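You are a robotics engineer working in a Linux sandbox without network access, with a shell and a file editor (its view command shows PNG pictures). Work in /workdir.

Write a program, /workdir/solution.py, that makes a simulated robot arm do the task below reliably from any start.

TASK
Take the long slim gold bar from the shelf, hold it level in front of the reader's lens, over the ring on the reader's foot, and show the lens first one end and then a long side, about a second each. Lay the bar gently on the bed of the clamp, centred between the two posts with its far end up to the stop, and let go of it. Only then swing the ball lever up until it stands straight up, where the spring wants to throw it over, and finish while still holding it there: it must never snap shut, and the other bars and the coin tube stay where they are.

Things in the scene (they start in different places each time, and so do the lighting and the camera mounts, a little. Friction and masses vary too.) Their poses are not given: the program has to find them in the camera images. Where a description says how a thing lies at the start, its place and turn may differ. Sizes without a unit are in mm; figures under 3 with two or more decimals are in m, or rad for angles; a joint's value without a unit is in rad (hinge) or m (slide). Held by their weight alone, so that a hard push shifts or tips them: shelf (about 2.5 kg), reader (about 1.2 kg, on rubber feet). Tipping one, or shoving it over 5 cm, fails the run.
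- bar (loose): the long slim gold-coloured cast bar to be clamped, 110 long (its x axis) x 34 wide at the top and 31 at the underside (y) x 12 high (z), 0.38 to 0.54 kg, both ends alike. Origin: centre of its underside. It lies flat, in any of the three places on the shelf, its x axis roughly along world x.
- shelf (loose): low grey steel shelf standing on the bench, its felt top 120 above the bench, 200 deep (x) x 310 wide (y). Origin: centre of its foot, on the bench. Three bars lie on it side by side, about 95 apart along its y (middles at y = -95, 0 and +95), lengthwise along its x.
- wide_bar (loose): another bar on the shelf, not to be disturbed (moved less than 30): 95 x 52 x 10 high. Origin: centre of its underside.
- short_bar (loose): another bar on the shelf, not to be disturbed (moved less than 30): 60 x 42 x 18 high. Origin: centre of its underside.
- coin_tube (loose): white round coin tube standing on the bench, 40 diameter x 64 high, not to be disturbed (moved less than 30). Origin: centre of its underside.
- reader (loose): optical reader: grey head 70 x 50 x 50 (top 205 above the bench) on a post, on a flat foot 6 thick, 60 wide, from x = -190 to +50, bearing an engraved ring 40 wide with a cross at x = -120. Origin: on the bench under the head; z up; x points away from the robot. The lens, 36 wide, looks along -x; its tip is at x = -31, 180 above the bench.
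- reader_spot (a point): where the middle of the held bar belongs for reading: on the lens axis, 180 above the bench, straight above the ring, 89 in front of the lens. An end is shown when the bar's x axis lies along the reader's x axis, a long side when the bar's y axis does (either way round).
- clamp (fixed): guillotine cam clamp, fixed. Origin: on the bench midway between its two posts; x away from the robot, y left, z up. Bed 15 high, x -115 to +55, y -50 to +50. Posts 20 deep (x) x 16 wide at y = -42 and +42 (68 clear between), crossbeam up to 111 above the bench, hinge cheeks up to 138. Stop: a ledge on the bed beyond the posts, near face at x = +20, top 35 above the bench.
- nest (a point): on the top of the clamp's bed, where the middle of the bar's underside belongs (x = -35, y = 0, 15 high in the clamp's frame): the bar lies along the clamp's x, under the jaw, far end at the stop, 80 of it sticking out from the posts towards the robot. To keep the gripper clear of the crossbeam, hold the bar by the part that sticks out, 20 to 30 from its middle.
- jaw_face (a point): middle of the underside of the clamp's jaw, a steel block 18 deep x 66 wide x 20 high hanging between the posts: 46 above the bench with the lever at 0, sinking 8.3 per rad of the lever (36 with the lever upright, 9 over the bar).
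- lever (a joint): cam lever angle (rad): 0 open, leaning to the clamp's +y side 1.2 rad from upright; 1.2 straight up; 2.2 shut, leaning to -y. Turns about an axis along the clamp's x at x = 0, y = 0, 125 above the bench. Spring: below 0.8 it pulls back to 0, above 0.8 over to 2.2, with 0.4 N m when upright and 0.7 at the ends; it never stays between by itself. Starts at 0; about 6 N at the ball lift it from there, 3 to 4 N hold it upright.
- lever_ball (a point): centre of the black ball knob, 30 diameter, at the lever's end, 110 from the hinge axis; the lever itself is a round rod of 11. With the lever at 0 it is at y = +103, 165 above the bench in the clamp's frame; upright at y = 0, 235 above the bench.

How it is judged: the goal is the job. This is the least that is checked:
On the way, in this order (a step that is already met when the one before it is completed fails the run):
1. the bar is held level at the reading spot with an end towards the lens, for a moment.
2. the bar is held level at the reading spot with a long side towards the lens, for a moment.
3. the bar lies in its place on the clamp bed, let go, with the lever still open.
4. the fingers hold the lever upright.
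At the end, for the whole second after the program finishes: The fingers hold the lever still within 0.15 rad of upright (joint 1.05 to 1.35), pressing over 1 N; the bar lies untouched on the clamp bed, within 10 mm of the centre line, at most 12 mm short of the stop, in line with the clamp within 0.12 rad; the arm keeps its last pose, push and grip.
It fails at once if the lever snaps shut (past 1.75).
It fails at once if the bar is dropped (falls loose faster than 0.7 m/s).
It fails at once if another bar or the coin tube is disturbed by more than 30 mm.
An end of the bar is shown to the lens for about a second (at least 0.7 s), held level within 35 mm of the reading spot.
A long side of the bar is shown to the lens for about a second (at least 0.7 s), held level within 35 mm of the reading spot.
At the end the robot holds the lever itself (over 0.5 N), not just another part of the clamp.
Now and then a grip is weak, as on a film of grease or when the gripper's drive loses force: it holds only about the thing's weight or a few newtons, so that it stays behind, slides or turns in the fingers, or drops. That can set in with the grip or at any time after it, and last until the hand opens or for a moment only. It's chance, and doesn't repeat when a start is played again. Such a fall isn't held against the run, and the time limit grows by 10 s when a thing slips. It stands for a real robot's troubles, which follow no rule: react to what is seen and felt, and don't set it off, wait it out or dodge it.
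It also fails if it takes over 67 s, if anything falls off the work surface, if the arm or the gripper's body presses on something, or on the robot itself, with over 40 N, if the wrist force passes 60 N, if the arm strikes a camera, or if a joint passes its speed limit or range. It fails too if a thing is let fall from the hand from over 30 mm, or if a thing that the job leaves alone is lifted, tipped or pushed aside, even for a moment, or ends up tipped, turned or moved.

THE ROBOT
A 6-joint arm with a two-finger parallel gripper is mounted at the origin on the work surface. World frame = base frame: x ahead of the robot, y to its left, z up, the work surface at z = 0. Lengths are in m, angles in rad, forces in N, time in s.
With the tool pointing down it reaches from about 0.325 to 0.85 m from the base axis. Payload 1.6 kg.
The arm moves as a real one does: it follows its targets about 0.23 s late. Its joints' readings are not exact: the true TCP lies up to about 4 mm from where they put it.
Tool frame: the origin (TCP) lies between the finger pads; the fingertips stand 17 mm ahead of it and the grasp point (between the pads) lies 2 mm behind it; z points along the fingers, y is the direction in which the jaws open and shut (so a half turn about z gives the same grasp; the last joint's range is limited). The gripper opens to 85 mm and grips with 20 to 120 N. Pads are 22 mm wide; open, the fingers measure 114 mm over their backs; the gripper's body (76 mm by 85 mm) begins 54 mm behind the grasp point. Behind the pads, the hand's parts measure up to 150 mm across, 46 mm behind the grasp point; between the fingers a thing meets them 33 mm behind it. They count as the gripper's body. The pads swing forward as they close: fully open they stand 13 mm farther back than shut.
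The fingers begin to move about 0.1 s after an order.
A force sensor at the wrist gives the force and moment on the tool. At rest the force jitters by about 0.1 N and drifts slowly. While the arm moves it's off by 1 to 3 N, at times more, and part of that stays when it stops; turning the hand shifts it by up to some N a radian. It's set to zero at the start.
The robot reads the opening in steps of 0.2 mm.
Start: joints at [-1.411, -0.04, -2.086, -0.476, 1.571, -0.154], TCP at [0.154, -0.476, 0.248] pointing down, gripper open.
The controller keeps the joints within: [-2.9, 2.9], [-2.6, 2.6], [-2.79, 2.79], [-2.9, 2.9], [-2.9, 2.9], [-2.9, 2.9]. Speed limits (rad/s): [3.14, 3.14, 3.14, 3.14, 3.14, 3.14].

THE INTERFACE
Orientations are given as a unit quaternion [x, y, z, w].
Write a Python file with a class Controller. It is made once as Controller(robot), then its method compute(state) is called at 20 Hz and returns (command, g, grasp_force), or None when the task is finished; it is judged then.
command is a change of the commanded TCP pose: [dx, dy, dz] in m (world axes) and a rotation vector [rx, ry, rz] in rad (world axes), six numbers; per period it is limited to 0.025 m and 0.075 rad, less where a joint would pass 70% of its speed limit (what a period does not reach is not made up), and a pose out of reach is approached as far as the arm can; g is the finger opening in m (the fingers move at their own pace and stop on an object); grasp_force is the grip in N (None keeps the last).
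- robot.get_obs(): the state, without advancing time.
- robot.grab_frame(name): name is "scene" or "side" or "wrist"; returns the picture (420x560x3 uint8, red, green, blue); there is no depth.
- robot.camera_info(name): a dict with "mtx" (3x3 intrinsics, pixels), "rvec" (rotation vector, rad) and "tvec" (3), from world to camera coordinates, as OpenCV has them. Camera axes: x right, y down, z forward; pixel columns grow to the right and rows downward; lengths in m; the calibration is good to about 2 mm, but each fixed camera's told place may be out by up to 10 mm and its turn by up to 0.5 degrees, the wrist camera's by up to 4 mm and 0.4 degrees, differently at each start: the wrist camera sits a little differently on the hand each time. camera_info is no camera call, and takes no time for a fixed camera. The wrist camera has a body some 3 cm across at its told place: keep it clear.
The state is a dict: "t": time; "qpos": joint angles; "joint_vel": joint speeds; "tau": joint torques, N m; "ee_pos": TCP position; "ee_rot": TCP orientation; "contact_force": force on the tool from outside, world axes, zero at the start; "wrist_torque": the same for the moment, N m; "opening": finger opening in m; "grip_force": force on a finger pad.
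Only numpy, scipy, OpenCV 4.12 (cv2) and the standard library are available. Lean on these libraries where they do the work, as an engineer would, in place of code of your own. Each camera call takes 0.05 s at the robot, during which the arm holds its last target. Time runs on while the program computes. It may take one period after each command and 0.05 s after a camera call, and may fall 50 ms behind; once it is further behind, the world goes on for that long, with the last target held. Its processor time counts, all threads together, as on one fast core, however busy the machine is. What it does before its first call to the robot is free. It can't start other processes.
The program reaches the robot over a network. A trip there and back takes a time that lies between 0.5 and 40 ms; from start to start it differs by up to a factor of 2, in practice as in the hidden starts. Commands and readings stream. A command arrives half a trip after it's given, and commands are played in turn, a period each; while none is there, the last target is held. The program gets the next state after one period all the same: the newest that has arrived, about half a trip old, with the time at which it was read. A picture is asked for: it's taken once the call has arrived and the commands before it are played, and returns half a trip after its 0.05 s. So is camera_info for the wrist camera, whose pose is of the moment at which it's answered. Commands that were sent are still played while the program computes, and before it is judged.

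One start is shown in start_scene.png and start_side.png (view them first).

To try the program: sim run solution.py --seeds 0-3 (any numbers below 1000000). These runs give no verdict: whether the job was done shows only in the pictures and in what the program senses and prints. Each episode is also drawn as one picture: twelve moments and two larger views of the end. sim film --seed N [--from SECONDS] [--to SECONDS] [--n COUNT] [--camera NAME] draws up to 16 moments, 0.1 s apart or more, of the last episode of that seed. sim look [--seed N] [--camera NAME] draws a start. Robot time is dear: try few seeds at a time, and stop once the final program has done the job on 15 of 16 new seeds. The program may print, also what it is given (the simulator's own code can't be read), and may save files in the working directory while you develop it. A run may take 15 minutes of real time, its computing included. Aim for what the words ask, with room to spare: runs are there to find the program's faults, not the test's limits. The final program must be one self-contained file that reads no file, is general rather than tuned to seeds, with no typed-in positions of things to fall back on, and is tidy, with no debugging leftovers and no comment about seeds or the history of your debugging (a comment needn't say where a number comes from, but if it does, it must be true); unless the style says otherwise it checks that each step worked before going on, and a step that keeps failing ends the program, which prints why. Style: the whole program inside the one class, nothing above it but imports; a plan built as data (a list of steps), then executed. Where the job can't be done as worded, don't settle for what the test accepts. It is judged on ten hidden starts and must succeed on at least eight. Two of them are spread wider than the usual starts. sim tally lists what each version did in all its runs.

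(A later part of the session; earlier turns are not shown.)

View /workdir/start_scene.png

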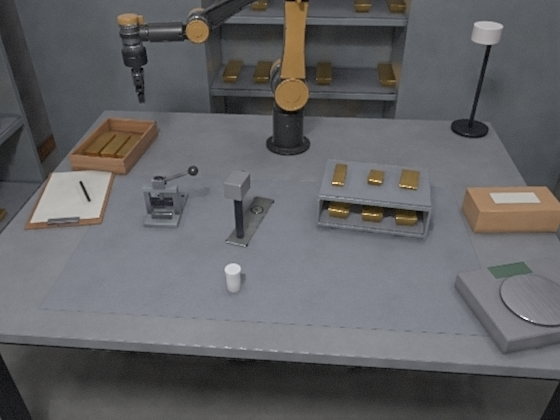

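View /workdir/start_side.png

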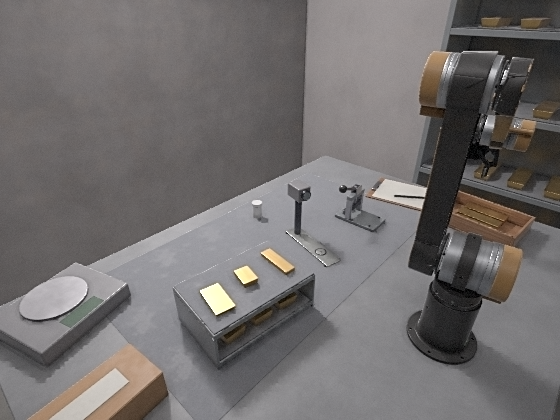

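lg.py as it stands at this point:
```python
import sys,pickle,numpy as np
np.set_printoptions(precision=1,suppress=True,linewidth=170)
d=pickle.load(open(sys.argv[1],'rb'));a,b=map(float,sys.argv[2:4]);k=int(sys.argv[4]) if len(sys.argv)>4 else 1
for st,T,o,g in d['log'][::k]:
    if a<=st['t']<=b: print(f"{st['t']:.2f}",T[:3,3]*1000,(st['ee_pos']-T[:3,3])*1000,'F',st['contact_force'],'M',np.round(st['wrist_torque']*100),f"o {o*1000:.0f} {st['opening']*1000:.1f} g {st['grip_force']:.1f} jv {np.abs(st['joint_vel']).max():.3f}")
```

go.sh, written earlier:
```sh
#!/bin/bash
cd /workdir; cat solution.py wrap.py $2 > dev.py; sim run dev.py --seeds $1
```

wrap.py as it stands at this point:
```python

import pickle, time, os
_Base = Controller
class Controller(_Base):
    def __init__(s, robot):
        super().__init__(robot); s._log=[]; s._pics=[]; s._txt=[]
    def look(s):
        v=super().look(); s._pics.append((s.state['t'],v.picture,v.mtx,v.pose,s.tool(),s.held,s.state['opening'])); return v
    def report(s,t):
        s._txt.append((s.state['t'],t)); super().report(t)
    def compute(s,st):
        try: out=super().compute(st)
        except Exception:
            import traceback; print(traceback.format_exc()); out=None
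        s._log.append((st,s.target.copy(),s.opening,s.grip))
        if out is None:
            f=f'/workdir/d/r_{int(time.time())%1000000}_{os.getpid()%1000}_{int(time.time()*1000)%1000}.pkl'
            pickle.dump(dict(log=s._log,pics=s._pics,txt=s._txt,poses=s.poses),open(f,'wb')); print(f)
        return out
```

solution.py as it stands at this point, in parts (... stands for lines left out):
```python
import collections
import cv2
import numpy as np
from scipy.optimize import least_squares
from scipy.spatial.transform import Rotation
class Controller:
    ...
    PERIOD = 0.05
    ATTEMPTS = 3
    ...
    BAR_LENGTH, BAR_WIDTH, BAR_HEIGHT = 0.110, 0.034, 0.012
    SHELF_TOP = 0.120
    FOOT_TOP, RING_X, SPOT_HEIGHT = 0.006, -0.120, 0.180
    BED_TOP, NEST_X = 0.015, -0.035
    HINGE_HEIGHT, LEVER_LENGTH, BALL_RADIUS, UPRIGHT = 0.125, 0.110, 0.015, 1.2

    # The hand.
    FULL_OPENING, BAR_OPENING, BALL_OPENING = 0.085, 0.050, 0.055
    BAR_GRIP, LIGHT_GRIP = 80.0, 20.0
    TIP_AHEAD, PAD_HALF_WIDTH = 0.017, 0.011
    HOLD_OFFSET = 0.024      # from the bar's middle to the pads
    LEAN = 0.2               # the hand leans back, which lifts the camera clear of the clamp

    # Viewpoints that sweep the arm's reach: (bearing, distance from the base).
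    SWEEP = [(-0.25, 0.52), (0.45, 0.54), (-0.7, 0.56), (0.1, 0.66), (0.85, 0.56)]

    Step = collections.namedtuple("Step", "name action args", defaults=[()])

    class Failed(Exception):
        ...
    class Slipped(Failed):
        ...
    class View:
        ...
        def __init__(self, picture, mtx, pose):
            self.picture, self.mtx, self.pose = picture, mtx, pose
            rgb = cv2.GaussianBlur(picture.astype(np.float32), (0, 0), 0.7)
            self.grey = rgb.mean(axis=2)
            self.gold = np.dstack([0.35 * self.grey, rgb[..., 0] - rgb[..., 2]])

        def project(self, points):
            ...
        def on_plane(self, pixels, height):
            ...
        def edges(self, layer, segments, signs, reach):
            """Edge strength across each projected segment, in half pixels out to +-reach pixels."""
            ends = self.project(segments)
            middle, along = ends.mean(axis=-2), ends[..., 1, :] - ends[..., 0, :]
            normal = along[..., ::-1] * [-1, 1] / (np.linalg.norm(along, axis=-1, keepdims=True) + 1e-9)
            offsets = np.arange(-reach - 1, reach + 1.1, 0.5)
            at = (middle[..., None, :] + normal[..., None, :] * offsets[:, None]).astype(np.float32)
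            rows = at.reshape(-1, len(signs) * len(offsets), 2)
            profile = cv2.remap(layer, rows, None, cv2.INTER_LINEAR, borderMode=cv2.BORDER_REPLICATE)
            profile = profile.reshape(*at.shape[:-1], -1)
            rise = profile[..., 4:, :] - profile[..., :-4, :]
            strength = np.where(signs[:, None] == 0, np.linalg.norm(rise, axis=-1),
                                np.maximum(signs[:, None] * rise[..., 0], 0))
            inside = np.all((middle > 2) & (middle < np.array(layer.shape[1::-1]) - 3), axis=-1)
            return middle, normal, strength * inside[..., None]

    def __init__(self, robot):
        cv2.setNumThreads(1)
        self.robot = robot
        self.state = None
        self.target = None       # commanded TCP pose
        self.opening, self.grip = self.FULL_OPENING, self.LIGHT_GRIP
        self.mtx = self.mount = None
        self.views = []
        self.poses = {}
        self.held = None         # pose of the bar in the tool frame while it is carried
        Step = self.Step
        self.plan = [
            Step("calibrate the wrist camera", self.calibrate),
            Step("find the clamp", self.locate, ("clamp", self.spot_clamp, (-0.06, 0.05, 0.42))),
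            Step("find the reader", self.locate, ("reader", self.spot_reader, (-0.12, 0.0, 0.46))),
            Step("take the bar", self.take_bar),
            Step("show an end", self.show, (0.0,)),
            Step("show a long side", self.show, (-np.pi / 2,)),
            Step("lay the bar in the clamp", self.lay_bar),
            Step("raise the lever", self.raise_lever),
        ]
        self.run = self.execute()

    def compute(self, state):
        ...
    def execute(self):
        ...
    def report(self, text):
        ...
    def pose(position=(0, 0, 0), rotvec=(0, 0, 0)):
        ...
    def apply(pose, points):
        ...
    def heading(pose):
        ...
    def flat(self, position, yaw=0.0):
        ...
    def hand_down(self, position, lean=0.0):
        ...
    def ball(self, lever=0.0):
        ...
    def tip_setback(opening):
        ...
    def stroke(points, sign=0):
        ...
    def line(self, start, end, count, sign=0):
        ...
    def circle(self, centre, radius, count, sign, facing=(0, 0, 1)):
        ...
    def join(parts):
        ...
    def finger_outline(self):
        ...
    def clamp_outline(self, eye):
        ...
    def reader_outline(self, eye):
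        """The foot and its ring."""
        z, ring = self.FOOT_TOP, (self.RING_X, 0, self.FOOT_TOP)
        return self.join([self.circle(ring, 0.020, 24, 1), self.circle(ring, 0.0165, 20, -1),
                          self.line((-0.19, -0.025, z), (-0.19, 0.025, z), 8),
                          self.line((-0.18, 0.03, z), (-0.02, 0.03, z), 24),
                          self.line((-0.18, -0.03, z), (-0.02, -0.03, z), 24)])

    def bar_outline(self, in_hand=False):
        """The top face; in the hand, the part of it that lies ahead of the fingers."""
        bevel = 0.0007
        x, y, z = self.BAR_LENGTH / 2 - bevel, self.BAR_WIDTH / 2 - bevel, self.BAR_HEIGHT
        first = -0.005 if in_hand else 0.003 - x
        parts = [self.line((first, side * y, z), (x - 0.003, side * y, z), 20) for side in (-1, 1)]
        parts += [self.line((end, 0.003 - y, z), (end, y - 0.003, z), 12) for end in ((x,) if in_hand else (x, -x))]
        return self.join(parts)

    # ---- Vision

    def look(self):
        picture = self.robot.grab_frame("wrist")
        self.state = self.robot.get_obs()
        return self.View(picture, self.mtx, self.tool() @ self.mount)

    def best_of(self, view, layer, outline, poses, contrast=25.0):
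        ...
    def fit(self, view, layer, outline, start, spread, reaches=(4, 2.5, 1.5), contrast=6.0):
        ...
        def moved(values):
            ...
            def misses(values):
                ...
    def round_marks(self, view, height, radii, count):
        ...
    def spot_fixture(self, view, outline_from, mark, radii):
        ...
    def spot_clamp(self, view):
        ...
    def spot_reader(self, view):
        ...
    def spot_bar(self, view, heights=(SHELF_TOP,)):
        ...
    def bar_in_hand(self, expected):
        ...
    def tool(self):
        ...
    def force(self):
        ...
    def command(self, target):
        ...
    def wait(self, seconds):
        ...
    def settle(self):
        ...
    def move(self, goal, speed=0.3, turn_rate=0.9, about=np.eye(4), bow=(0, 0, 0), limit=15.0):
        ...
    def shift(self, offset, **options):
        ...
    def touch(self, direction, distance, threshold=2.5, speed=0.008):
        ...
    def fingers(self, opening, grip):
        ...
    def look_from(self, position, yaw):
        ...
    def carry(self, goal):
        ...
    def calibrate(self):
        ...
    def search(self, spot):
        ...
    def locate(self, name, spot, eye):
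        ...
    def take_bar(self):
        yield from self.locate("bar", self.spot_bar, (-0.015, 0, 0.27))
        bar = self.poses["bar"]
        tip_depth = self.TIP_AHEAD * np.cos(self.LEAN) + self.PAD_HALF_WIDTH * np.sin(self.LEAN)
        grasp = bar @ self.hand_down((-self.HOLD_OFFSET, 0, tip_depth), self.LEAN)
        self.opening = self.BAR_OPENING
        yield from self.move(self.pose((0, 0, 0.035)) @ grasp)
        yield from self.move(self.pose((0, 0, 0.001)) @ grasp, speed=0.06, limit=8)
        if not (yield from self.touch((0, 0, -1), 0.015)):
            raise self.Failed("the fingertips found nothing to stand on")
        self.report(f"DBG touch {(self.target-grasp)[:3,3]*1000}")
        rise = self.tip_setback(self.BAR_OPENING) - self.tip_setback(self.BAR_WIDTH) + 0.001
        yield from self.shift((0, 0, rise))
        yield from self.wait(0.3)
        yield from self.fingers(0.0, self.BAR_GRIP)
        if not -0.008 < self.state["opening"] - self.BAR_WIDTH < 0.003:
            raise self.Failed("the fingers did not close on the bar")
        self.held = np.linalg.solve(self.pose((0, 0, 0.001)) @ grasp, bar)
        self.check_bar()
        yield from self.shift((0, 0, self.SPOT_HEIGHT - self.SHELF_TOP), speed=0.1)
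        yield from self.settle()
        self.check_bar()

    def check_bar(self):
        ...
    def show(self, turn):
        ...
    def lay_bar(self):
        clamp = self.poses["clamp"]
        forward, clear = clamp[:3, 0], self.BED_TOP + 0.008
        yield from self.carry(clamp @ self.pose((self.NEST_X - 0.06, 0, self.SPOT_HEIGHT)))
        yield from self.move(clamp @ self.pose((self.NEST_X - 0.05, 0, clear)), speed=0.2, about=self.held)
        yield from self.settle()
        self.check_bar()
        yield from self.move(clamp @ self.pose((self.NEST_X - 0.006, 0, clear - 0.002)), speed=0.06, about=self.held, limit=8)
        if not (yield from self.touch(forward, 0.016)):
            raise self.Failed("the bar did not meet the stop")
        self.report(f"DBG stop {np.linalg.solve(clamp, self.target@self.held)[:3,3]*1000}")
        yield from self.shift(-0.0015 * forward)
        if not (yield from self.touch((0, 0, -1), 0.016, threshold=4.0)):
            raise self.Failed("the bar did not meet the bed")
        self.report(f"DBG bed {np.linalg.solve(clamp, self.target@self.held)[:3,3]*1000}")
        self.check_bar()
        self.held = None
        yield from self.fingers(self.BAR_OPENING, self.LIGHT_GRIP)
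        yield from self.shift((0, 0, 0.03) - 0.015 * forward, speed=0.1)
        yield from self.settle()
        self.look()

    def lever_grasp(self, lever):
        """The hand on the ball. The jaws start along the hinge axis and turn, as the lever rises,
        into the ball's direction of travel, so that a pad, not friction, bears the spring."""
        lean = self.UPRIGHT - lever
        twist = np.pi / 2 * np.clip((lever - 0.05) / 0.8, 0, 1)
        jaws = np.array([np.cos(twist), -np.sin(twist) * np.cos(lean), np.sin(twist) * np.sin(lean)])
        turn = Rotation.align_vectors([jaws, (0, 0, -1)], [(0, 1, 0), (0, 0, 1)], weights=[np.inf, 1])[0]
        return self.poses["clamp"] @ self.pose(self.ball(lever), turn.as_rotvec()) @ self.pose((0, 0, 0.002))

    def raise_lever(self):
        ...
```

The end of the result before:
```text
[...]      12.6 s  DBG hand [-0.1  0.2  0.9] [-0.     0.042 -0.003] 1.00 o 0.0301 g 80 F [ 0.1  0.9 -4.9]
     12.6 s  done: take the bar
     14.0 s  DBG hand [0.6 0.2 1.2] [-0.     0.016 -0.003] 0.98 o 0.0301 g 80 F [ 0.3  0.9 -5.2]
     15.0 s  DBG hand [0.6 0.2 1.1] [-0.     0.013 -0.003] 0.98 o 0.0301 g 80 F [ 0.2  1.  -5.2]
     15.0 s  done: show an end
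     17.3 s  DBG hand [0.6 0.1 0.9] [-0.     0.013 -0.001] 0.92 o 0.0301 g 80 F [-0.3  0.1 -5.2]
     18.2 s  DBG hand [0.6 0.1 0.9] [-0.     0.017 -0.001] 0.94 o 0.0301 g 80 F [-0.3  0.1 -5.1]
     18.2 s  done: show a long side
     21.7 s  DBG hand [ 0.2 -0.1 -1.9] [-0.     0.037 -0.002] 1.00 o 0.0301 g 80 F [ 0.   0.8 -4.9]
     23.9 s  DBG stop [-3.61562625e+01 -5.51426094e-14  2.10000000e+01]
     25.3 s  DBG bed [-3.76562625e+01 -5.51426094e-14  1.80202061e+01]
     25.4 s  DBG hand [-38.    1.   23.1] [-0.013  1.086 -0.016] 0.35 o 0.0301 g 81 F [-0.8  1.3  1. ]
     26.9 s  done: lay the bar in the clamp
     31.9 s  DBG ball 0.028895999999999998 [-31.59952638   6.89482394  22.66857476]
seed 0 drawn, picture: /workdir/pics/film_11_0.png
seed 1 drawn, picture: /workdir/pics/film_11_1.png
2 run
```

```bash
cd /workdir; sim film --seed 1 --from 29.5 --to 33.5 --n 12 --camera wrist; sim film --seed 0 --from 12 --to 27 --n 12 --camera wrist; ls -t pics | head -3
```

View /workdir/pics/film_11_1.png

```text
picture: /workdir/pics/part_1_1.png
picture: /workdir/pics/part_2_0.png
part_2_0.png
part_1_1.png
film_11_1.png
```

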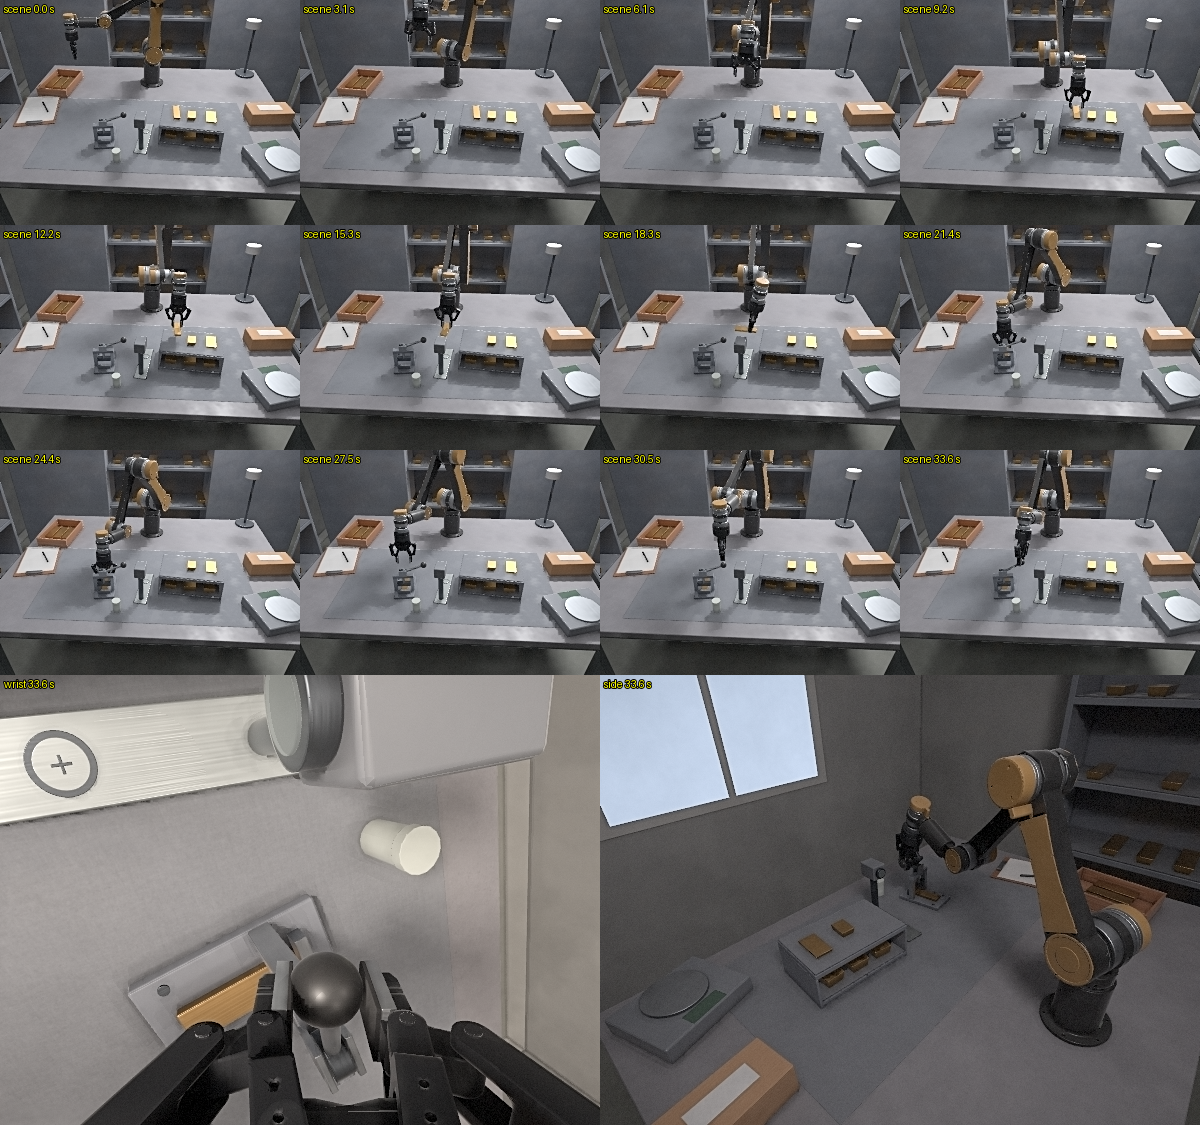

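View /workdir/pics/part_1_1.png

View /workdir/pics/part_2_0.png

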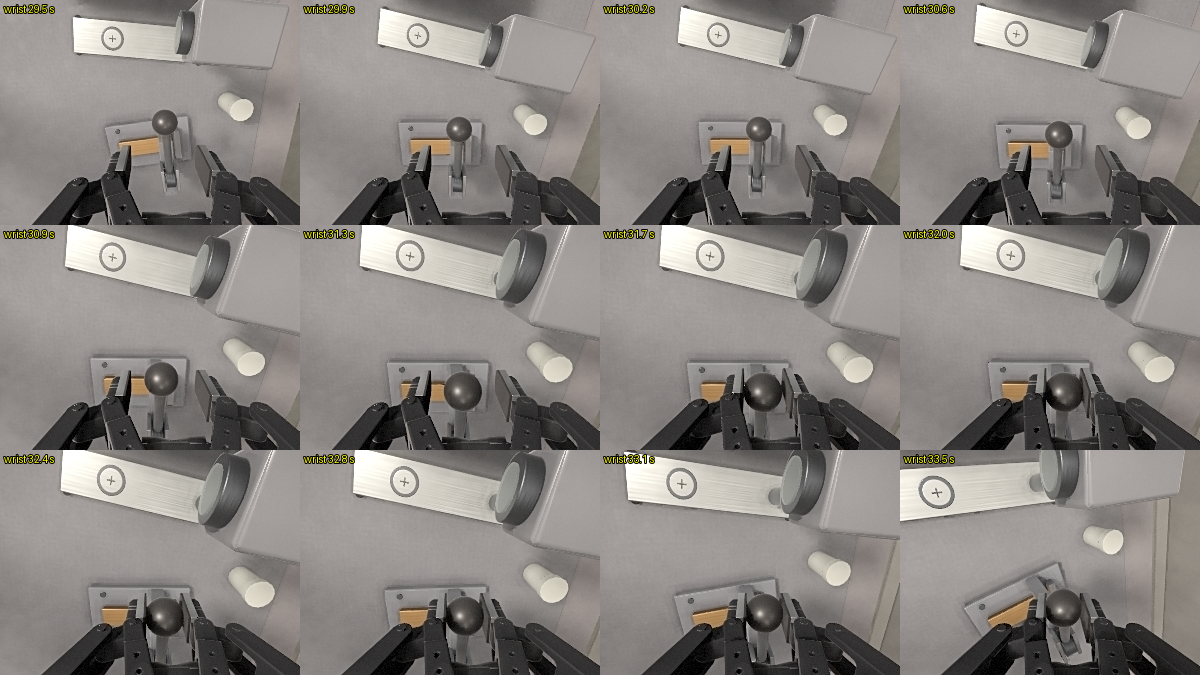

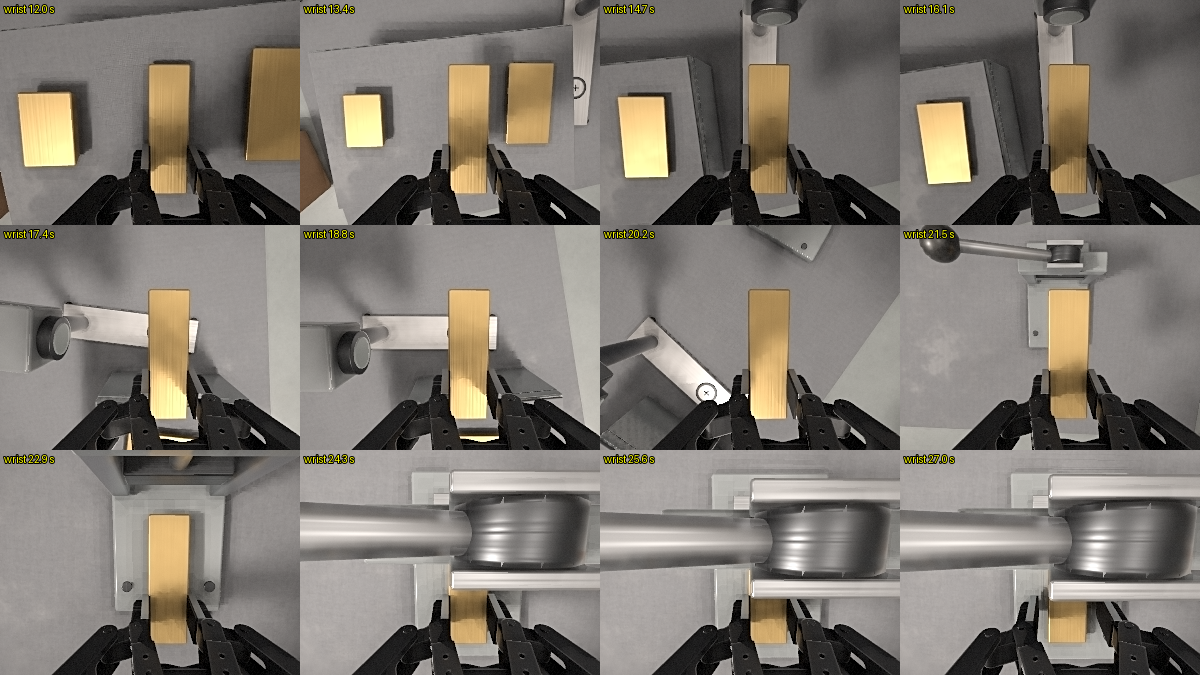

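```bash
cd /workdir; python3 - <<'E'
s=open('solution.py').read()
s=s.replace('''            self.grey = rgb.mean(axis=2)
            self.gold = np.dstack([0.35 * self.grey, rgb[..., 0] - rgb[..., 2]])
''','''            red, green, blue = cv2.split(rgb)
            self.grey = (red + green + blue) / 3
            glare = np.maximum(np.minimum(red, green) - 210, 0)
            self.gold = 255 * (red - blue) / (red + blue + 20) + 0.8 * glare
''').replace("self.picture, self.mtx, self.pose = picture, mtx, pose","self.picture, self.mtx, self.pose = picture, mtx, pose")
s=s.replace('''            profile = profile.reshape(*at.shape[:-1], -1)
            rise = profile[..., 4:, :] - profile[..., :-4, :]
            strength = np.where(signs[:, None] == 0, np.linalg.norm(rise, axis=-1),
                                np.maximum(signs[:, None] * rise[..., 0], 0))
''','''            profile = profile.reshape(at.shape[:-1])
            rise = profile[..., 4:] - profile[..., :-4]
            strength = np.where(signs[:, None] == 0, np.abs(rise), np.maximum(signs[:, None] * rise, 0))
''')
a=s.index("    def bar_outline(");b=s.index("    # ---- Vision")
s=s[:a]+'''    def bar_outline(self, in_hand=False):
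        """The top face; in the hand, without the stretch that the fingers hide."""
        x, y, z = self.BAR_LENGTH / 2, self.BAR_WIDTH / 2, self.BAR_HEIGHT - 0.001
        first = -0.005 if in_hand else 0.003 - x
        parts = [self.line((first, side * y, z), (x - 0.003, side * y, z), 20, side) for side in (-1, 1)]
        parts += [self.line((end * x, -0.012, z), (end * x, 0.012, z), 12, -end) for end in (-1, 1)]
        return self.join(parts)

'''+s[b:]
s=s.replace("self.held = np.linalg.solve(self.pose((0, 0, 0.001)) @ grasp, bar)","self.held = np.linalg.solve(self.target, bar)")
s=s.replace('''        self.check_bar()
        self.held = None
''','''        self.held = None
''')
a=s.index("    def lever_grasp(")
s=s[:a]+'''    def ball_in_hand(self):
        """Where the ball is, from its place between the pads, in the tool's frame."""
        view, place = self.look(), self.tool() @ self.pose((0, 0, self.BALL_DEPTH))
        outline = self.circle((0, 0, 0), self.BALL_RADIUS, 48, 1, np.linalg.solve(place, view.pose[:, 3])[:3])
        seen, share = self.fit(view, view.grey, outline, place, (0.004, 0.004, 0.002, 0, 0, 0), (12, 5, 2))
        self.report(f"DBG ball at {np.linalg.solve(place, seen)[:3, 3]*1000} {share:.2f}")
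        return np.linalg.solve(place, seen)[:3, 3], share

    def follow_arc(self, start, end, seconds):
        """Take the ball along its arc, yielding to forces across the arc, which only load the hinge."""
        clamp = self.poses["clamp"][:3, :3]
        angles = start + (end - start) * (1 - np.cos(np.linspace(0, np.pi, round(seconds / self.PERIOD)))) / 2
        for before, angle in zip(angles, angles[1:]):
            along = clamp @ (0, -np.cos(self.UPRIGHT - angle), np.sin(self.UPRIGHT - angle))
            load = self.force() - self.rest
            load -= (load @ along) * along
            give = 1.2e-4 * self.PERIOD * (load - np.clip(load, -2, 2))
            yield from self.command(self.pose(clamp @ (self.ball(angle) - self.ball(before)) + give) @ self.target)

    def raise_lever(self):
        clamp = self.poses["clamp"]
        self.opening = self.BALL_OPENING
        yield from self.move(clamp @ self.hand_down((-0.10, 0, 0.22), self.LEAN))
        grasp = clamp @ self.flat(self.ball(), -np.pi / 2) @ self.hand_down((0, 0, self.BALL_DEPTH))
        yield from self.move(self.pose((0, 0, 0.055)) @ grasp)
        yield from self.move(grasp, speed=0.1, limit=8)
        yield from self.settle()
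        offset, share = self.ball_in_hand()
        yield from self.move(self.target @ self.pose(offset * (1, 1, 0)))
        yield from self.fingers(2 * self.BALL_RADIUS + 0.004, self.LIGHT_GRIP)
        self.rest = self.force()
        yield from self.fingers(0.0, self.LIGHT_GRIP)
        self.report(f"DBG ball {self.state['opening']} {self.force()-self.rest}")
        self.ball_in_hand()
        if abs(self.state["opening"] - 2 * self.BALL_RADIUS) > 0.004:
            raise self.Failed("the fingers did not close on the ball")
        yield from self.follow_arc(0, 0.7, 2.5)
        yield from self.settle()
        self.ball_in_hand()
        yield from self.move(self.target @ self.flat((0, 0, 0), -np.pi / 2), limit=35)
        yield from self.settle()
        self.ball_in_hand()
        yield from self.fingers(2 * self.BALL_RADIUS + 0.003, self.LIGHT_GRIP)
        self.rest = self.force()
        yield from self.follow_arc(0.7, self.UPRIGHT, 1.8)
        yield from self.settle()
        self.report(f"DBG up {self.state['opening']} {clamp[:3,:3].T@(self.force()-self.rest)}")
        yield from self.fingers(0.0, self.LIGHT_GRIP)
        yield from self.wait(0.5)
        self.report(f"DBG up {self.state['opening']} {clamp[:3,:3].T@(self.force()-self.rest)}")
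        self.ball_in_hand()
'''
s=s.replace("    LEAN = 0.2 ","    BALL_DEPTH = 0.004       # the ball's centre lies this far ahead of the TCP, so the tips miss the rod\n    LEAN = 0.2 ")
open('solution.py','w').write(s)
w=open('wrap.py').read()
w=w.replace("        if out is None:","        if np.linalg.norm(st['contact_force'])>48: out=None\n        if out is None:")
open('wrap.py','w').write(w)
E
./go.sh 0-1
```

```text
seed 0: ran (37.48 s, 0.44 s of it while the program computed)
  peaks (forces smoothed over 0.04 s; joint_speed as a share of its limit): {'wrist_N': 33.71, 'joint_speed': 0.68}
  printed:
      0.1 s  DBG cal [-2.20318479  2.12990937 -1.3013619 ] 1.0
      0.2 s  done: calibrate the wrist camera
      4.3 s  DBG clamp [ 0.5359907  -0.26961238  0.        ] 0.061 0.91 [-0.4282171  -2.63896698  0.        ]
      4.3 s  done: find the clamp
      6.3 s  DBG reader [0.56935346 0.04468889 0.        ] -0.233 1.00 [0.54978441 0.29097022 0.        ]
      6.3 s  done: find the reader
      8.2 s  DBG bar [0.4651423  0.30179419 0.12608539] -0.239 1.00 [-1.36719446  1.13037058  2.6222726 ]
     11.3 s  DBG touch [ 0.         0.        -7.0641038]
     12.4 s  DBG hand [ 0.7 -0.1 -4.9] [-0.    -0.002  0.002] 1.00 o 0.0301 g 81 F [-1.5 -0.7  1.6]
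     13.5 s  DBG hand [ 0.3 -0.2 -6.6] [ 0.     0.02  -0.001] 0.97 o 0.0301 g 81 F [-1.1 -0.2 -5.1]
     13.5 s  done: take the bar
     15.2 s  DBG hand [ 0.3 -0.1 -7.6] [ 0.     0.044 -0.003] 0.98 o 0.0301 g 81 F [-0.8 -0.1 -4.9]
     16.2 s  DBG hand [ 0.3 -0.1 -7.6] [-0.     0.044 -0.003] 0.98 o 0.0301 g 81 F [-0.9 -0.2 -5. ]
     16.2 s  done: show an end
     18.6 s  DBG hand [ 0.5 -0.3 -8.5] [-0.     0.037 -0.001] 0.95 o 0.0301 g 81 F [ 0.3 -0.2 -4.8]
     19.5 s  DBG hand [ 0.5 -0.2 -8.5] [-0.     0.037 -0.003] 0.95 o 0.0301 g 81 F [ 0.4 -0.3 -5. ]
     19.5 s  done: show a long side
     23.1 s  DBG hand [ 0.3  0.1 -6. ] [0.    0.002 0.001] 0.98 o 0.0301 g 81 F [-1.  -0.5 -4.7]
     25.2 s  DBG stop [-3.98695007e+01 -3.32449061e-13  2.10000000e+01]
     26.2 s  DBG bed [-4.13695007e+01 -3.32449061e-13  2.18026967e+01]
     27.6 s  done: lay the bar in the clamp
     31.5 s  DBG ball at [-0.86524675  2.02435381  2.64012362] 0.90
     32.5 s  DBG ball 0.028391999999999997 [ 6.94157107 -1.7984334  -3.72201213]
     32.6 s  DBG ball at [0.42089174 0.31712629 2.67167451] 0.65
     35.4 s  DBG ball at [-0.81132273  0.41694837  3.09485972] 0.69
     36.2 s  could not raise the lever: the hand met something on its way
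    /workdir/d/r_213777_406_359.pkl
seed 1: ran (37.0 s, 0.56 s of it while the program computed)
  peaks (forces smoothed over 0.04 s; joint_speed as a share of its limit): {'wrist_N': 42.48, 'joint_speed': 0.57}
  printed:
      0.1 s  DBG cal [-1.71015223 -1.78138169 -0.73623109] 1.0
      0.2 s  done: calibrate the wrist camera
      4.4 s  DBG clamp [ 0.67207556 -0.2086185   0.        ] 0.115 0.93 [-0.3984699  -0.70569481  0.        ]
      4.4 s  done: find the clamp
      6.3 s  DBG reader [ 0.70069471 -0.01688439  0.        ] -0.107 0.93 [0.02453623 0.86901088 0.        ]
      6.3 s  done: find the reader
      7.8 s  DBG bar [0.56570757 0.15211424 0.12565793] 0.013 1.00 [-0.70019089  4.23784065 -5.22806774]
     10.9 s  DBG touch [ 0.          0.         -6.59361441]
     12.0 s  DBG hand [ 0.7  0.2 -5.2] [ 0.     0.007 -0.005] 0.91 o 0.0301 g 81 F [-0.   0.7  1.1]
     13.2 s  DBG hand [ 0.5 -0.2 -6.7] [0.    0.049 0.   ] 1.00 o 0.0301 g 80 F [ 0.1  0.9 -5. ]
     13.2 s  done: take the bar
     14.6 s  DBG hand [ 0.4 -0.3 -7.6] [-0.     0.067 -0.001] 0.98 o 0.0301 g 80 F [ 0.1  1.  -5.2]
     15.5 s  DBG hand [ 0.5 -0.3 -7.6] [ 0.     0.066 -0.001] 0.97 o 0.0301 g 80 F [ 0.2  0.8 -5.2]
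     15.5 s  done: show an end
     17.9 s  DBG hand [ 0.5 -0.3 -7.2] [0.    0.051 0.002] 0.86 o 0.0301 g 80 F [-0.2  0.3 -5.2]
     18.9 s  DBG hand [ 0.5 -0.3 -7.4] [-0.     0.056  0.001] 0.88 o 0.0301 g 80 F [-0.2  0.1 -5.1]
     18.9 s  done: show a long side
     22.4 s  DBG hand [ 0.6 -0.1 -6.3] [0.    0.026 0.002] 1.00 o 0.0301 g 80 F [ 0.3  0.8 -4.9]
     24.6 s  DBG stop [-3.63558511e+01 -1.65424431e-13  2.10000000e+01]
     25.7 s  DBG bed [-3.78558511e+01 -1.65424431e-13  2.15670992e+01]
     27.1 s  done: lay the bar in the clamp
     31.0 s  DBG ball at [-1.28583752  2.10360462  2.16895398] 0.83
     32.0 s  DBG ball 0.028391999999999997 [ 7.82267299 -1.11507167 -3.85110337]
     32.1 s  DBG ball at [-0.41435186  0.18279219  2.42240494] 0.60
     34.8 s  DBG ball at [-1.74241243  0.48229313  3.18026942] 0.71
     35.7 s  could not raise the lever: the hand met something on its way
    /workdir/d/r_213775_405_409.pkl
seed 0 drawn, picture: /workdir/pics/film_13_0.png
seed 1 drawn, picture: /workdir/pics/film_13_1.png
2 run
```

```bash
cd /workdir; python3 lg.py d/r_213775_405_409.pkl 31.3 36 1; python3 -c "
import pickle,cv2,numpy as np
d=pickle.load(open('d/r_213775_405_409.pkl','rb'))
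P=[p[1][:,:,::-1] for p in d['pics']]; print([round(p[0],1) for p in d['pics']])
cv2.imwrite('m.png',np.vstack([np.hstack([P[i] for i in r]) for r in ((1,2,3),(4,5,7),(-3,-2,-1))]))"
```

View /workdir/m.png

```text
31.31 [ 658.  -105.7  168.9] [ 0.7 -0.9 -1.3] F [ 0.  -0.1 -0.1] M [1. 0. 0.] o 34 54.9 g 0.0 jv 0.029
31.36 [ 658.  -105.7  168.9] [ 0.4 -0.7 -1.3] F [-0.1 -0.2  0.1] M [ 0. -0. -0.] o 34 50.2 g 0.0 jv 0.021
31.41 [ 658.  -105.7  168.9] [ 0.2 -0.7 -1.1] F [ 0.  -0.2  0.2] M [ 0.  0. -0.] o 34 43.0 g 0.0 jv 0.016
31.46 [ 658.  -105.7  168.9] [ 0.1 -0.6 -0.8] F [-0.  -0.1  0.2] M [ 1.  0. -0.] o 34 35.6 g 0.0 jv 0.013
31.51 [ 658.  -105.7  168.9] [ 0.1 -0.6 -0.5] F [-0.1 -0.1  0.2] M [1. 0. 0.] o 34 34.1 g 0.0 jv 0.011
31.56 [ 658.  -105.7  168.9] [ 0.  -0.5 -0.2] F [ 0.  -0.1  0.3] M [ 0.  1. -0.] o 34 33.9 g 0.0 jv 0.012
31.61 [ 658.  -105.7  168.9] [-0.  -0.5 -0.1] F [-0.1 -0.2  0.1] M [ 0. -0.  0.] o 34 33.9 g 0.0 jv 0.009
31.66 [ 658.  -105.7  168.9] [-0.  -0.5  0.1] F [-0.  -0.2  0.1] M [ 1.  0. -0.] o 0 33.9 g 0.0 jv 0.005
31.71 [ 658.  -105.7  168.9] [-0.  -0.5  0.2] F [-0.1 -0.1  0. ] M [ 1. -0. -0.] o 0 33.9 g 0.0 jv 0.004
31.76 [ 658.  -105.7  168.9] [-0.  -0.5  0.3] F [-0.  -0.   0.1] M [ 1. -0. -0.] o 0 33.9 g 0.0 jv 0.003
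31.81 [ 658.  -105.7  168.9] [ 0.1 -0.5  0.5] F [ 9.6  0.9 -1.4] M [  17. -196.    1.] o 0 29.4 g 6.1 jv 0.088
31.86 [ 658.  -105.7  168.9] [ 0.3 -0.4  0.7] F [ 7.5 -0.7 -4.4] M [  -7. -148.   -0.] o 0 28.4 g 24.6 jv 0.007
31.91 [ 658.  -105.7  168.9] [ 0.3 -0.4  0.7] F [ 7.9 -0.9 -3.7] M [ -14. -145.    0.] o 0 28.4 g 24.6 jv 0.003
31.96 [ 658.  -105.7  168.9] [ 0.3 -0.4  0.7] F [ 7.8 -1.2 -3.7] M [ -19. -144.   -0.] o 0 28.4 g 24.6 jv 0.002
32.01 [ 658.1 -105.8  168.9] [ 0.3 -0.4  0.6] F [ 7.8 -1.3 -3.8] M [ -20. -143.   -0.] o 0 28.4 g 24.6 jv 0.002
32.12 [ 658.1 -105.9  169.2] [ 0.2 -0.3  0.4] F [ 7.9 -1.3 -3.8] M [ -21. -143.   -1.] o 0 28.4 g 24.6 jv 0.001
32.17 [ 658.2 -106.   169.5] [ 0.1 -0.2  0. ] F [ 7.8 -1.3 -3.8] M [ -21. -143.   -1.] o 0 28.4 g 24.6 jv 0.001
32.23 [ 658.2 -106.2  170. ] [ 0.1  0.1 -0.5] F [ 7.8 -1.3 -3.8] M [ -21. -143.   -0.] o 0 28.4 g 24.6 jv 0.001
32.27 [ 658.3 -106.5  170.7] [ 0.   0.3 -1.1] F [ 7.8 -1.3 -3.7] M [ -21. -143.    0.] o 0 28.4 g 24.6 jv 0.002
32.33 [ 658.4 -106.8  171.5] [-0.1  0.6 -1.9] F [ 7.7 -1.4 -3.7] M [ -21. -144.   -0.] o 0 28.4 g 24.6 jv 0.002
32.38 [ 658.4 -107.2  172.4] [-0.1  1.  -2.8] F [ 7.9 -1.2 -3.9] M [ -21. -144.   -1.] o 0 28.4 g 24.6 jv 0.003
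32.42 [ 658.5 -107.6  173.4] [-0.3  1.5 -3.8] F [ 9.5 -1.6 -5.4] M [ -28. -173.    1.] o 0 28.4 g 24.6 jv 0.010
32.48 [ 658.7 -108.2  174.6] [-0.5  2.  -5. ] F [13.2 -2.3 -7.5] M [ -38. -242.    2.] o 0 28.4 g 24.5 jv 0.023
32.52 [ 658.8 -108.8  175.9] [-0.7  2.5 -6.1] F [14.3 -2.6 -8.1] M [ -43. -261.    2.] o 0 28.4 g 24.5 jv 0.035
32.58 [ 659.  -109.5  177.3] [-0.7  3.  -6.8] F [13.8 -2.5 -8.2] M [ -39. -254.    2.] o 0 28.4 g 24.5 jv 0.046
32.62 [ 659.1 -110.2  178.7] [-0.9  3.5 -7.6] F [13.3 -2.4 -8.3] M [ -38. -247.    2.] o 0 28.4 g 24.5 jv 0.053
32.67 [ 659.3 -111.   180.3] [-1.   3.9 -8.4] F [13.  -2.3 -8.3] M [ -36. -242.    2.] o 0 28.4 g 24.5 jv 0.059
32.73 [ 659.4 -111.9  181.9] [-1.1  4.5 -9.1] F [12.6 -2.2 -8.1] M [ -30. -234.    2.] o 0 28.4 g 24.5 jv 0.065
32.77 [ 659.6 -112.9  183.7] [-1.2  5.  -9.7] F [11.9 -1.8 -8.4] M [ -29. -227.    1.] o 0 28.4 g 24.4 jv 0.075
32.83 [ 659.8 -114.   185.4] [ -1.3   5.6 -10.3] F [11.8 -2.  -8.7] M [ -26. -219.    2.] o 0 28.4 g 24.4 jv 0.078
32.88 [ 660.  -115.1  187.3] [ -1.5   6.1 -10.9] F [11.1 -1.7 -8.2] M [ -23. -211.    1.] o 0 28.4 g 24.4 jv 0.084
32.92 [ 660.2 -116.3  189.1] [ -1.6   6.7 -11.5] F [10.8 -1.7 -8.6] M [ -20. -203.    0.] o 0 28.4 g 24.4 jv 0.090
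32.98 [ 660.4 -117.6  191. ] [ -1.7   7.3 -11.9] F [ 9.8 -1.5 -8.6] M [ -17. -194.    1.] o 0 28.4 g 24.3 jv 0.094
33.02 [ 660.6 -118.9  192.9] [ -1.8   7.9 -12.4] F [ 9.1 -0.4 -8.3] M [   3. -181.   -0.] o 0 28.4 g 24.3 jv 0.100
33.08 [ 660.8 -120.3  194.8] [ -1.9   8.4 -12.8] F [ 8.2 -0.3 -8.3] M [  14. -165.   -1.] o 0 28.4 g 24.3 jv 0.104
33.12 [ 661.  -121.8  196.8] [ -2.   9. -13.] F [ 7.3  0.6 -8. ] M [  25. -148.   -1.] o 0 28.4 g 24.3 jv 0.106
33.17 [ 661.2 -123.3  198.7] [ -2.1   9.5 -13.2] F [ 6.6  1.3 -7.5] M [  35. -129.   -0.] o 0 28.4 g 24.3 jv 0.108
33.23 [ 661.4 -124.9  200.5] [ -2.2  10.1 -13.4] F [ 5.7  1.5 -6.6] M [  44. -111.   -1.] o 0 28.4 g 24.3 jv 0.109
33.27 [ 661.6 -126.5  202.4] [ -2.2  10.6 -13.5] F [ 4.9  2.1 -6.3] M [ 55. -91.  -0.] o 0 28.4 g 24.3 jv 0.113
33.33 [ 661.8 -128.2  204.2] [ -2.3  11.1 -13.5] F [ 3.6  2.6 -5.7] M [ 65. -71.  -1.] o 0 28.4 g 24.3 jv 0.112
33.38 [ 662.  -129.9  206. ] [ -2.3  11.4 -13.3] F [ 1.6  3.7 -6.1] M [ 82. -39.  -1.] o 0 28.4 g 24.3 jv 0.125
33.42 [ 662.2 -131.6  207.7] [ -2.3  11.6 -12.9] F [-1.5  5.  -4.4] M [96. 18. -2.] o 0 28.4 g 24.4 jv 0.126
33.48 [ 662.4 -133.3  209.3] [ -2.2  11.5 -12.1] F [-4.2  6.  -3.3] M [118.  75.  -1.] o 0 28.4 g 24.5 jv 0.119
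33.52 [ 662.6 -135.   210.9] [ -2.2  11.4 -11.6] F [-6.5  6.7 -2.1] M [127. 103.  -2.] o 0 28.4 g 24.6 jv 0.112
33.58 [ 662.7 -136.7  212.4] [ -2.2  11.5 -11.1] F [-6.8  6.9 -1.6] M [130. 115.  -2.] o 0 28.4 g 24.6 jv 0.108
33.62 [ 662.9 -138.4  213.9] [ -2.1  11.5 -10.7] F [-7.2  6.9 -1. ] M [129. 127.  -2.] o 0 28.4 g 24.6 jv 0.105
33.67 [ 663.1 -140.1  215.2] [ -2.1  11.5 -10.2] F [-7.6  7.5 -0.1] M [138. 140.  -1.] o 0 28.4 g 24.7 jv 0.103
33.73 [ 663.2 -141.7  216.5] [-2.  11.4 -9.7] F [-8.4  7.1 -0.1] M [136. 150.  -3.] o 0 28.4 g 24.8 jv 0.097
33.77 [ 663.4 -143.3  217.7] [-2.  11.3 -9.2] F [-8.6  7.   0.1] M [137. 160.  -3.] o 0 28.4 g 24.8 jv 0.097
33.83 [ 663.5 -144.8  218.8] [-2.  11.  -8.7] F [-8.9  7.   0.9] M [138. 167.  -3.] o 0 28.4 g 24.8 jv 0.092
33.88 [ 663.6 -146.2  219.8] [-1.9 10.7 -8.2] F [-9.6  6.4  1.2] M [125. 170.  -1.] o 0 28.4 g 24.8 jv 0.085
33.92 [ 663.8 -147.6  220.8] [-1.8 10.4 -7.6] F [-9.9  6.1  1.2] M [121. 172.  -1.] o 0 28.4 g 24.8 jv 0.083
33.98 [ 663.9 -148.9  221.6] [-1.7 10.  -7.1] F [-9.4  5.7  1.1] M [123. 174.  -0.] o 0 28.4 g 24.9 jv 0.077
34.02 [ 664.  -150.1  222.4] [-1.6  9.5 -6.4] F [-9.8  5.5  1.6] M [121. 174.  -1.] o 0 28.4 g 24.9 jv 0.073
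34.08 [ 664.  -151.1  223.1] [-1.5  9.  -5.9] F [-9.4  5.6  1.8] M [116. 173.  -0.] o 0 28.4 g 24.9 jv 0.067
34.12 [ 664.1 -152.1  223.7] [-1.5  8.4 -5.3] F [-9.2  5.2  1.7] M [110. 170.  -1.] o 0 28.4 g 24.9 jv 0.064
34.17 [ 664.2 -153.   224.2] [-1.3  7.8 -4.8] F [-9.1  5.   1.5] M [104. 163.  -1.] o 0 28.4 g 24.9 jv 0.058
34.23 [ 664.2 -153.7  224.6] [-1.3  7.1 -4.2] F [-9.1  4.7  1.7] M [ 97. 157.  -1.] o 0 28.4 g 24.9 jv 0.075
34.27 [ 664.3 -154.3  225. ] [-1.2  6.4 -3.7] F [-8.7  4.5  2. ] M [ 96. 153.  -1.] o 0 28.4 g 24.9 jv 0.049
34.33 [ 664.3 -154.8  225.3] [-1.1  5.6 -3.2] F [-8.1  4.   1.9] M [ 91. 145.  -2.] o 0 28.4 g 24.9 jv 0.047
34.38 [ 664.3 -155.1  225.5] [-0.9  4.9 -2.6] F [-7.7  3.5  1.5] M [ 82. 136.  -2.] o 0 28.4 g 24.8 jv 0.042
34.42 [ 664.3 -155.3  225.6] [-0.8  4.1 -2.1] F [-6.9  3.8  1. ] M [ 82. 126.  -1.] o 0 28.4 g 24.8 jv 0.035
34.48 [ 664.3 -155.4  225.6] [-0.8  3.3 -1.6] F [-6.   3.4  0.9] M [ 74. 110.  -1.] o 0 28.4 g 24.8 jv 0.030
34.52 [ 664.3 -155.4  225.6] [-0.7  2.5 -1.1] F [-5.3  3.2  0.5] M [70. 99.  0.] o 0 28.4 g 24.7 jv 0.025
34.58 [ 664.3 -155.4  225.6] [-0.6  1.9 -0.8] F [-4.8  2.8  0.3] M [65. 86.  1.] o 0 28.4 g 24.7 jv 0.020
34.62 [ 664.3 -155.4  225.6] [-0.6  1.4 -0.5] F [-4.2  2.5  0.1] M [60. 76. -0.] o 0 28.4 g 24.7 jv 0.016
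34.67 [ 664.3 -155.4  225.6] [-0.6  1.1 -0.3] F [-3.9  2.5 -0.5] M [58. 68.  1.] o 0 28.4 g 24.6 jv 0.013
34.73 [ 664.3 -155.4  225.6] [-0.5  0.7 -0.1] F [-3.5  2.1 -1.3] M [52. 61.  3.] o 0 28.4 g 24.6 jv 0.012
34.77 [ 664.3 -155.4  225.6] [-0.5  0.4  0.1] F [-3.4  1.7 -1.7] M [46. 60.  4.] o 0 28.4 g 24.6 jv 0.011
34.89 [ 664.3 -155.4  225.6] [-0.4 -0.2  0.5] F [-3.2  1.3 -2.4] M [38. 59.  4.] o 0 28.4 g 24.5 jv 0.005
34.94 [ 664.3 -155.4  225.6] [-0.4 -0.4  0.6] F [-3.3  1.2 -2.4] M [36. 60.  4.] o 0 28.4 g 24.5 jv 0.003
34.99 [ 664.3 -155.4  225.6] [-0.4 -0.5  0.6] F [-3.4  1.  -2.5] M [35. 63.  3.] o 0 28.4 g 24.5 jv 0.029
35.04 [ 664.3 -155.4  225.6] [-0.4 -0.6  0.7] F [-3.6  1.1 -2.8] M [34. 65. -2.] o 0 28.4 g 24.5 jv 0.005
35.09 [ 664.3 -155.4  225.6] [-0.4 -0.7  0.8] F [-3.8  1.  -2.6] M [ 34.  71. -10.] o 0 28.4 g 24.5 jv 0.148
35.14 [ 664.3 -155.4  225.6] [-0.4 -0.8  0.8] F [-4.1  1.6 -1.9] M [ 38.  77. -24.] o 0 28.4 g 24.6 jv 0.232
35.19 [ 664.3 -155.4  225.6] [-0.3 -1.   1. ] F [-4.8  0.7 -1.8] M [ 30.  84. -39.] o 0 28.4 g 24.5 jv 0.321
35.24 [ 664.3 -155.4  225.6] [-0.3 -1.3  1.1] F [-5.2  0.9 -0.6] M [ 36.  92. -59.] o 0 28.4 g 24.7 jv 0.450
35.29 [ 664.3 -155.4  225.6] [-0.3 -1.6  1.3] F [-6.5  2.7  2.5] M [ 59. 120. -68.] o 0 28.4 g 24.9 jv 0.495
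35.34 [ 664.3 -155.4  225.6] [-0.2 -1.8  1.4] F [-9.2  3.7  4.6] M [ 65. 180. -73.] o 0 28.6 g 25.1 jv 0.596
35.39 [ 664.3 -155.4  225.6] [-0.3 -2.   1.6] F [-13.4   6.    8.4] M [ 90. 263. -66.] o 0 28.6 g 25.5 jv 0.751
35.44 [ 664.3 -155.4  225.6] [-0.3 -1.9  1.7] F [-19.    6.   11.5] M [ 95. 360. -78.] o 0 28.6 g 25.9 jv 0.775
35.49 [ 664.3 -155.4  225.6] [-0.4 -1.8  1.9] F [-25.8   6.3  15.3] M [107. 487. -81.] o 0 28.6 g 26.5 jv 0.862
35.54 [ 664.3 -155.4  225.6] [-0.6 -2.5  2.3] F [-25.    6.6  14.7] M [105. 481. -83.] o 0 28.6 g 26.5 jv 0.942
35.59 [ 664.3 -155.4  225.6] [-0.7 -3.6  2.6] F [-16.7   2.8  12.9] M [ 76. 296. -80.] o 0 28.6 g 25.8 jv 1.017
35.64 [ 663.4 -159.2  228.4] [0. 0. 0.] F [-31.2   6.8  19.6] M [105. 589. -92.] o 0 28.6 g 27.1 jv 1.094
35.69 [ 663.4 -159.2  228.4] [-0.3 -0.8  0.5] F [-39.9   6.1  24. ] M [  91.  750. -103.] o 0 28.6 g 28.0 jv 1.160
[0.1, 2.7, 4.4, 6.3, 7.8, 12.0, 13.2, 14.6, 15.5, 17.9, 18.9, 22.4, 27.1, 31.0, 32.1, 34.8]
```

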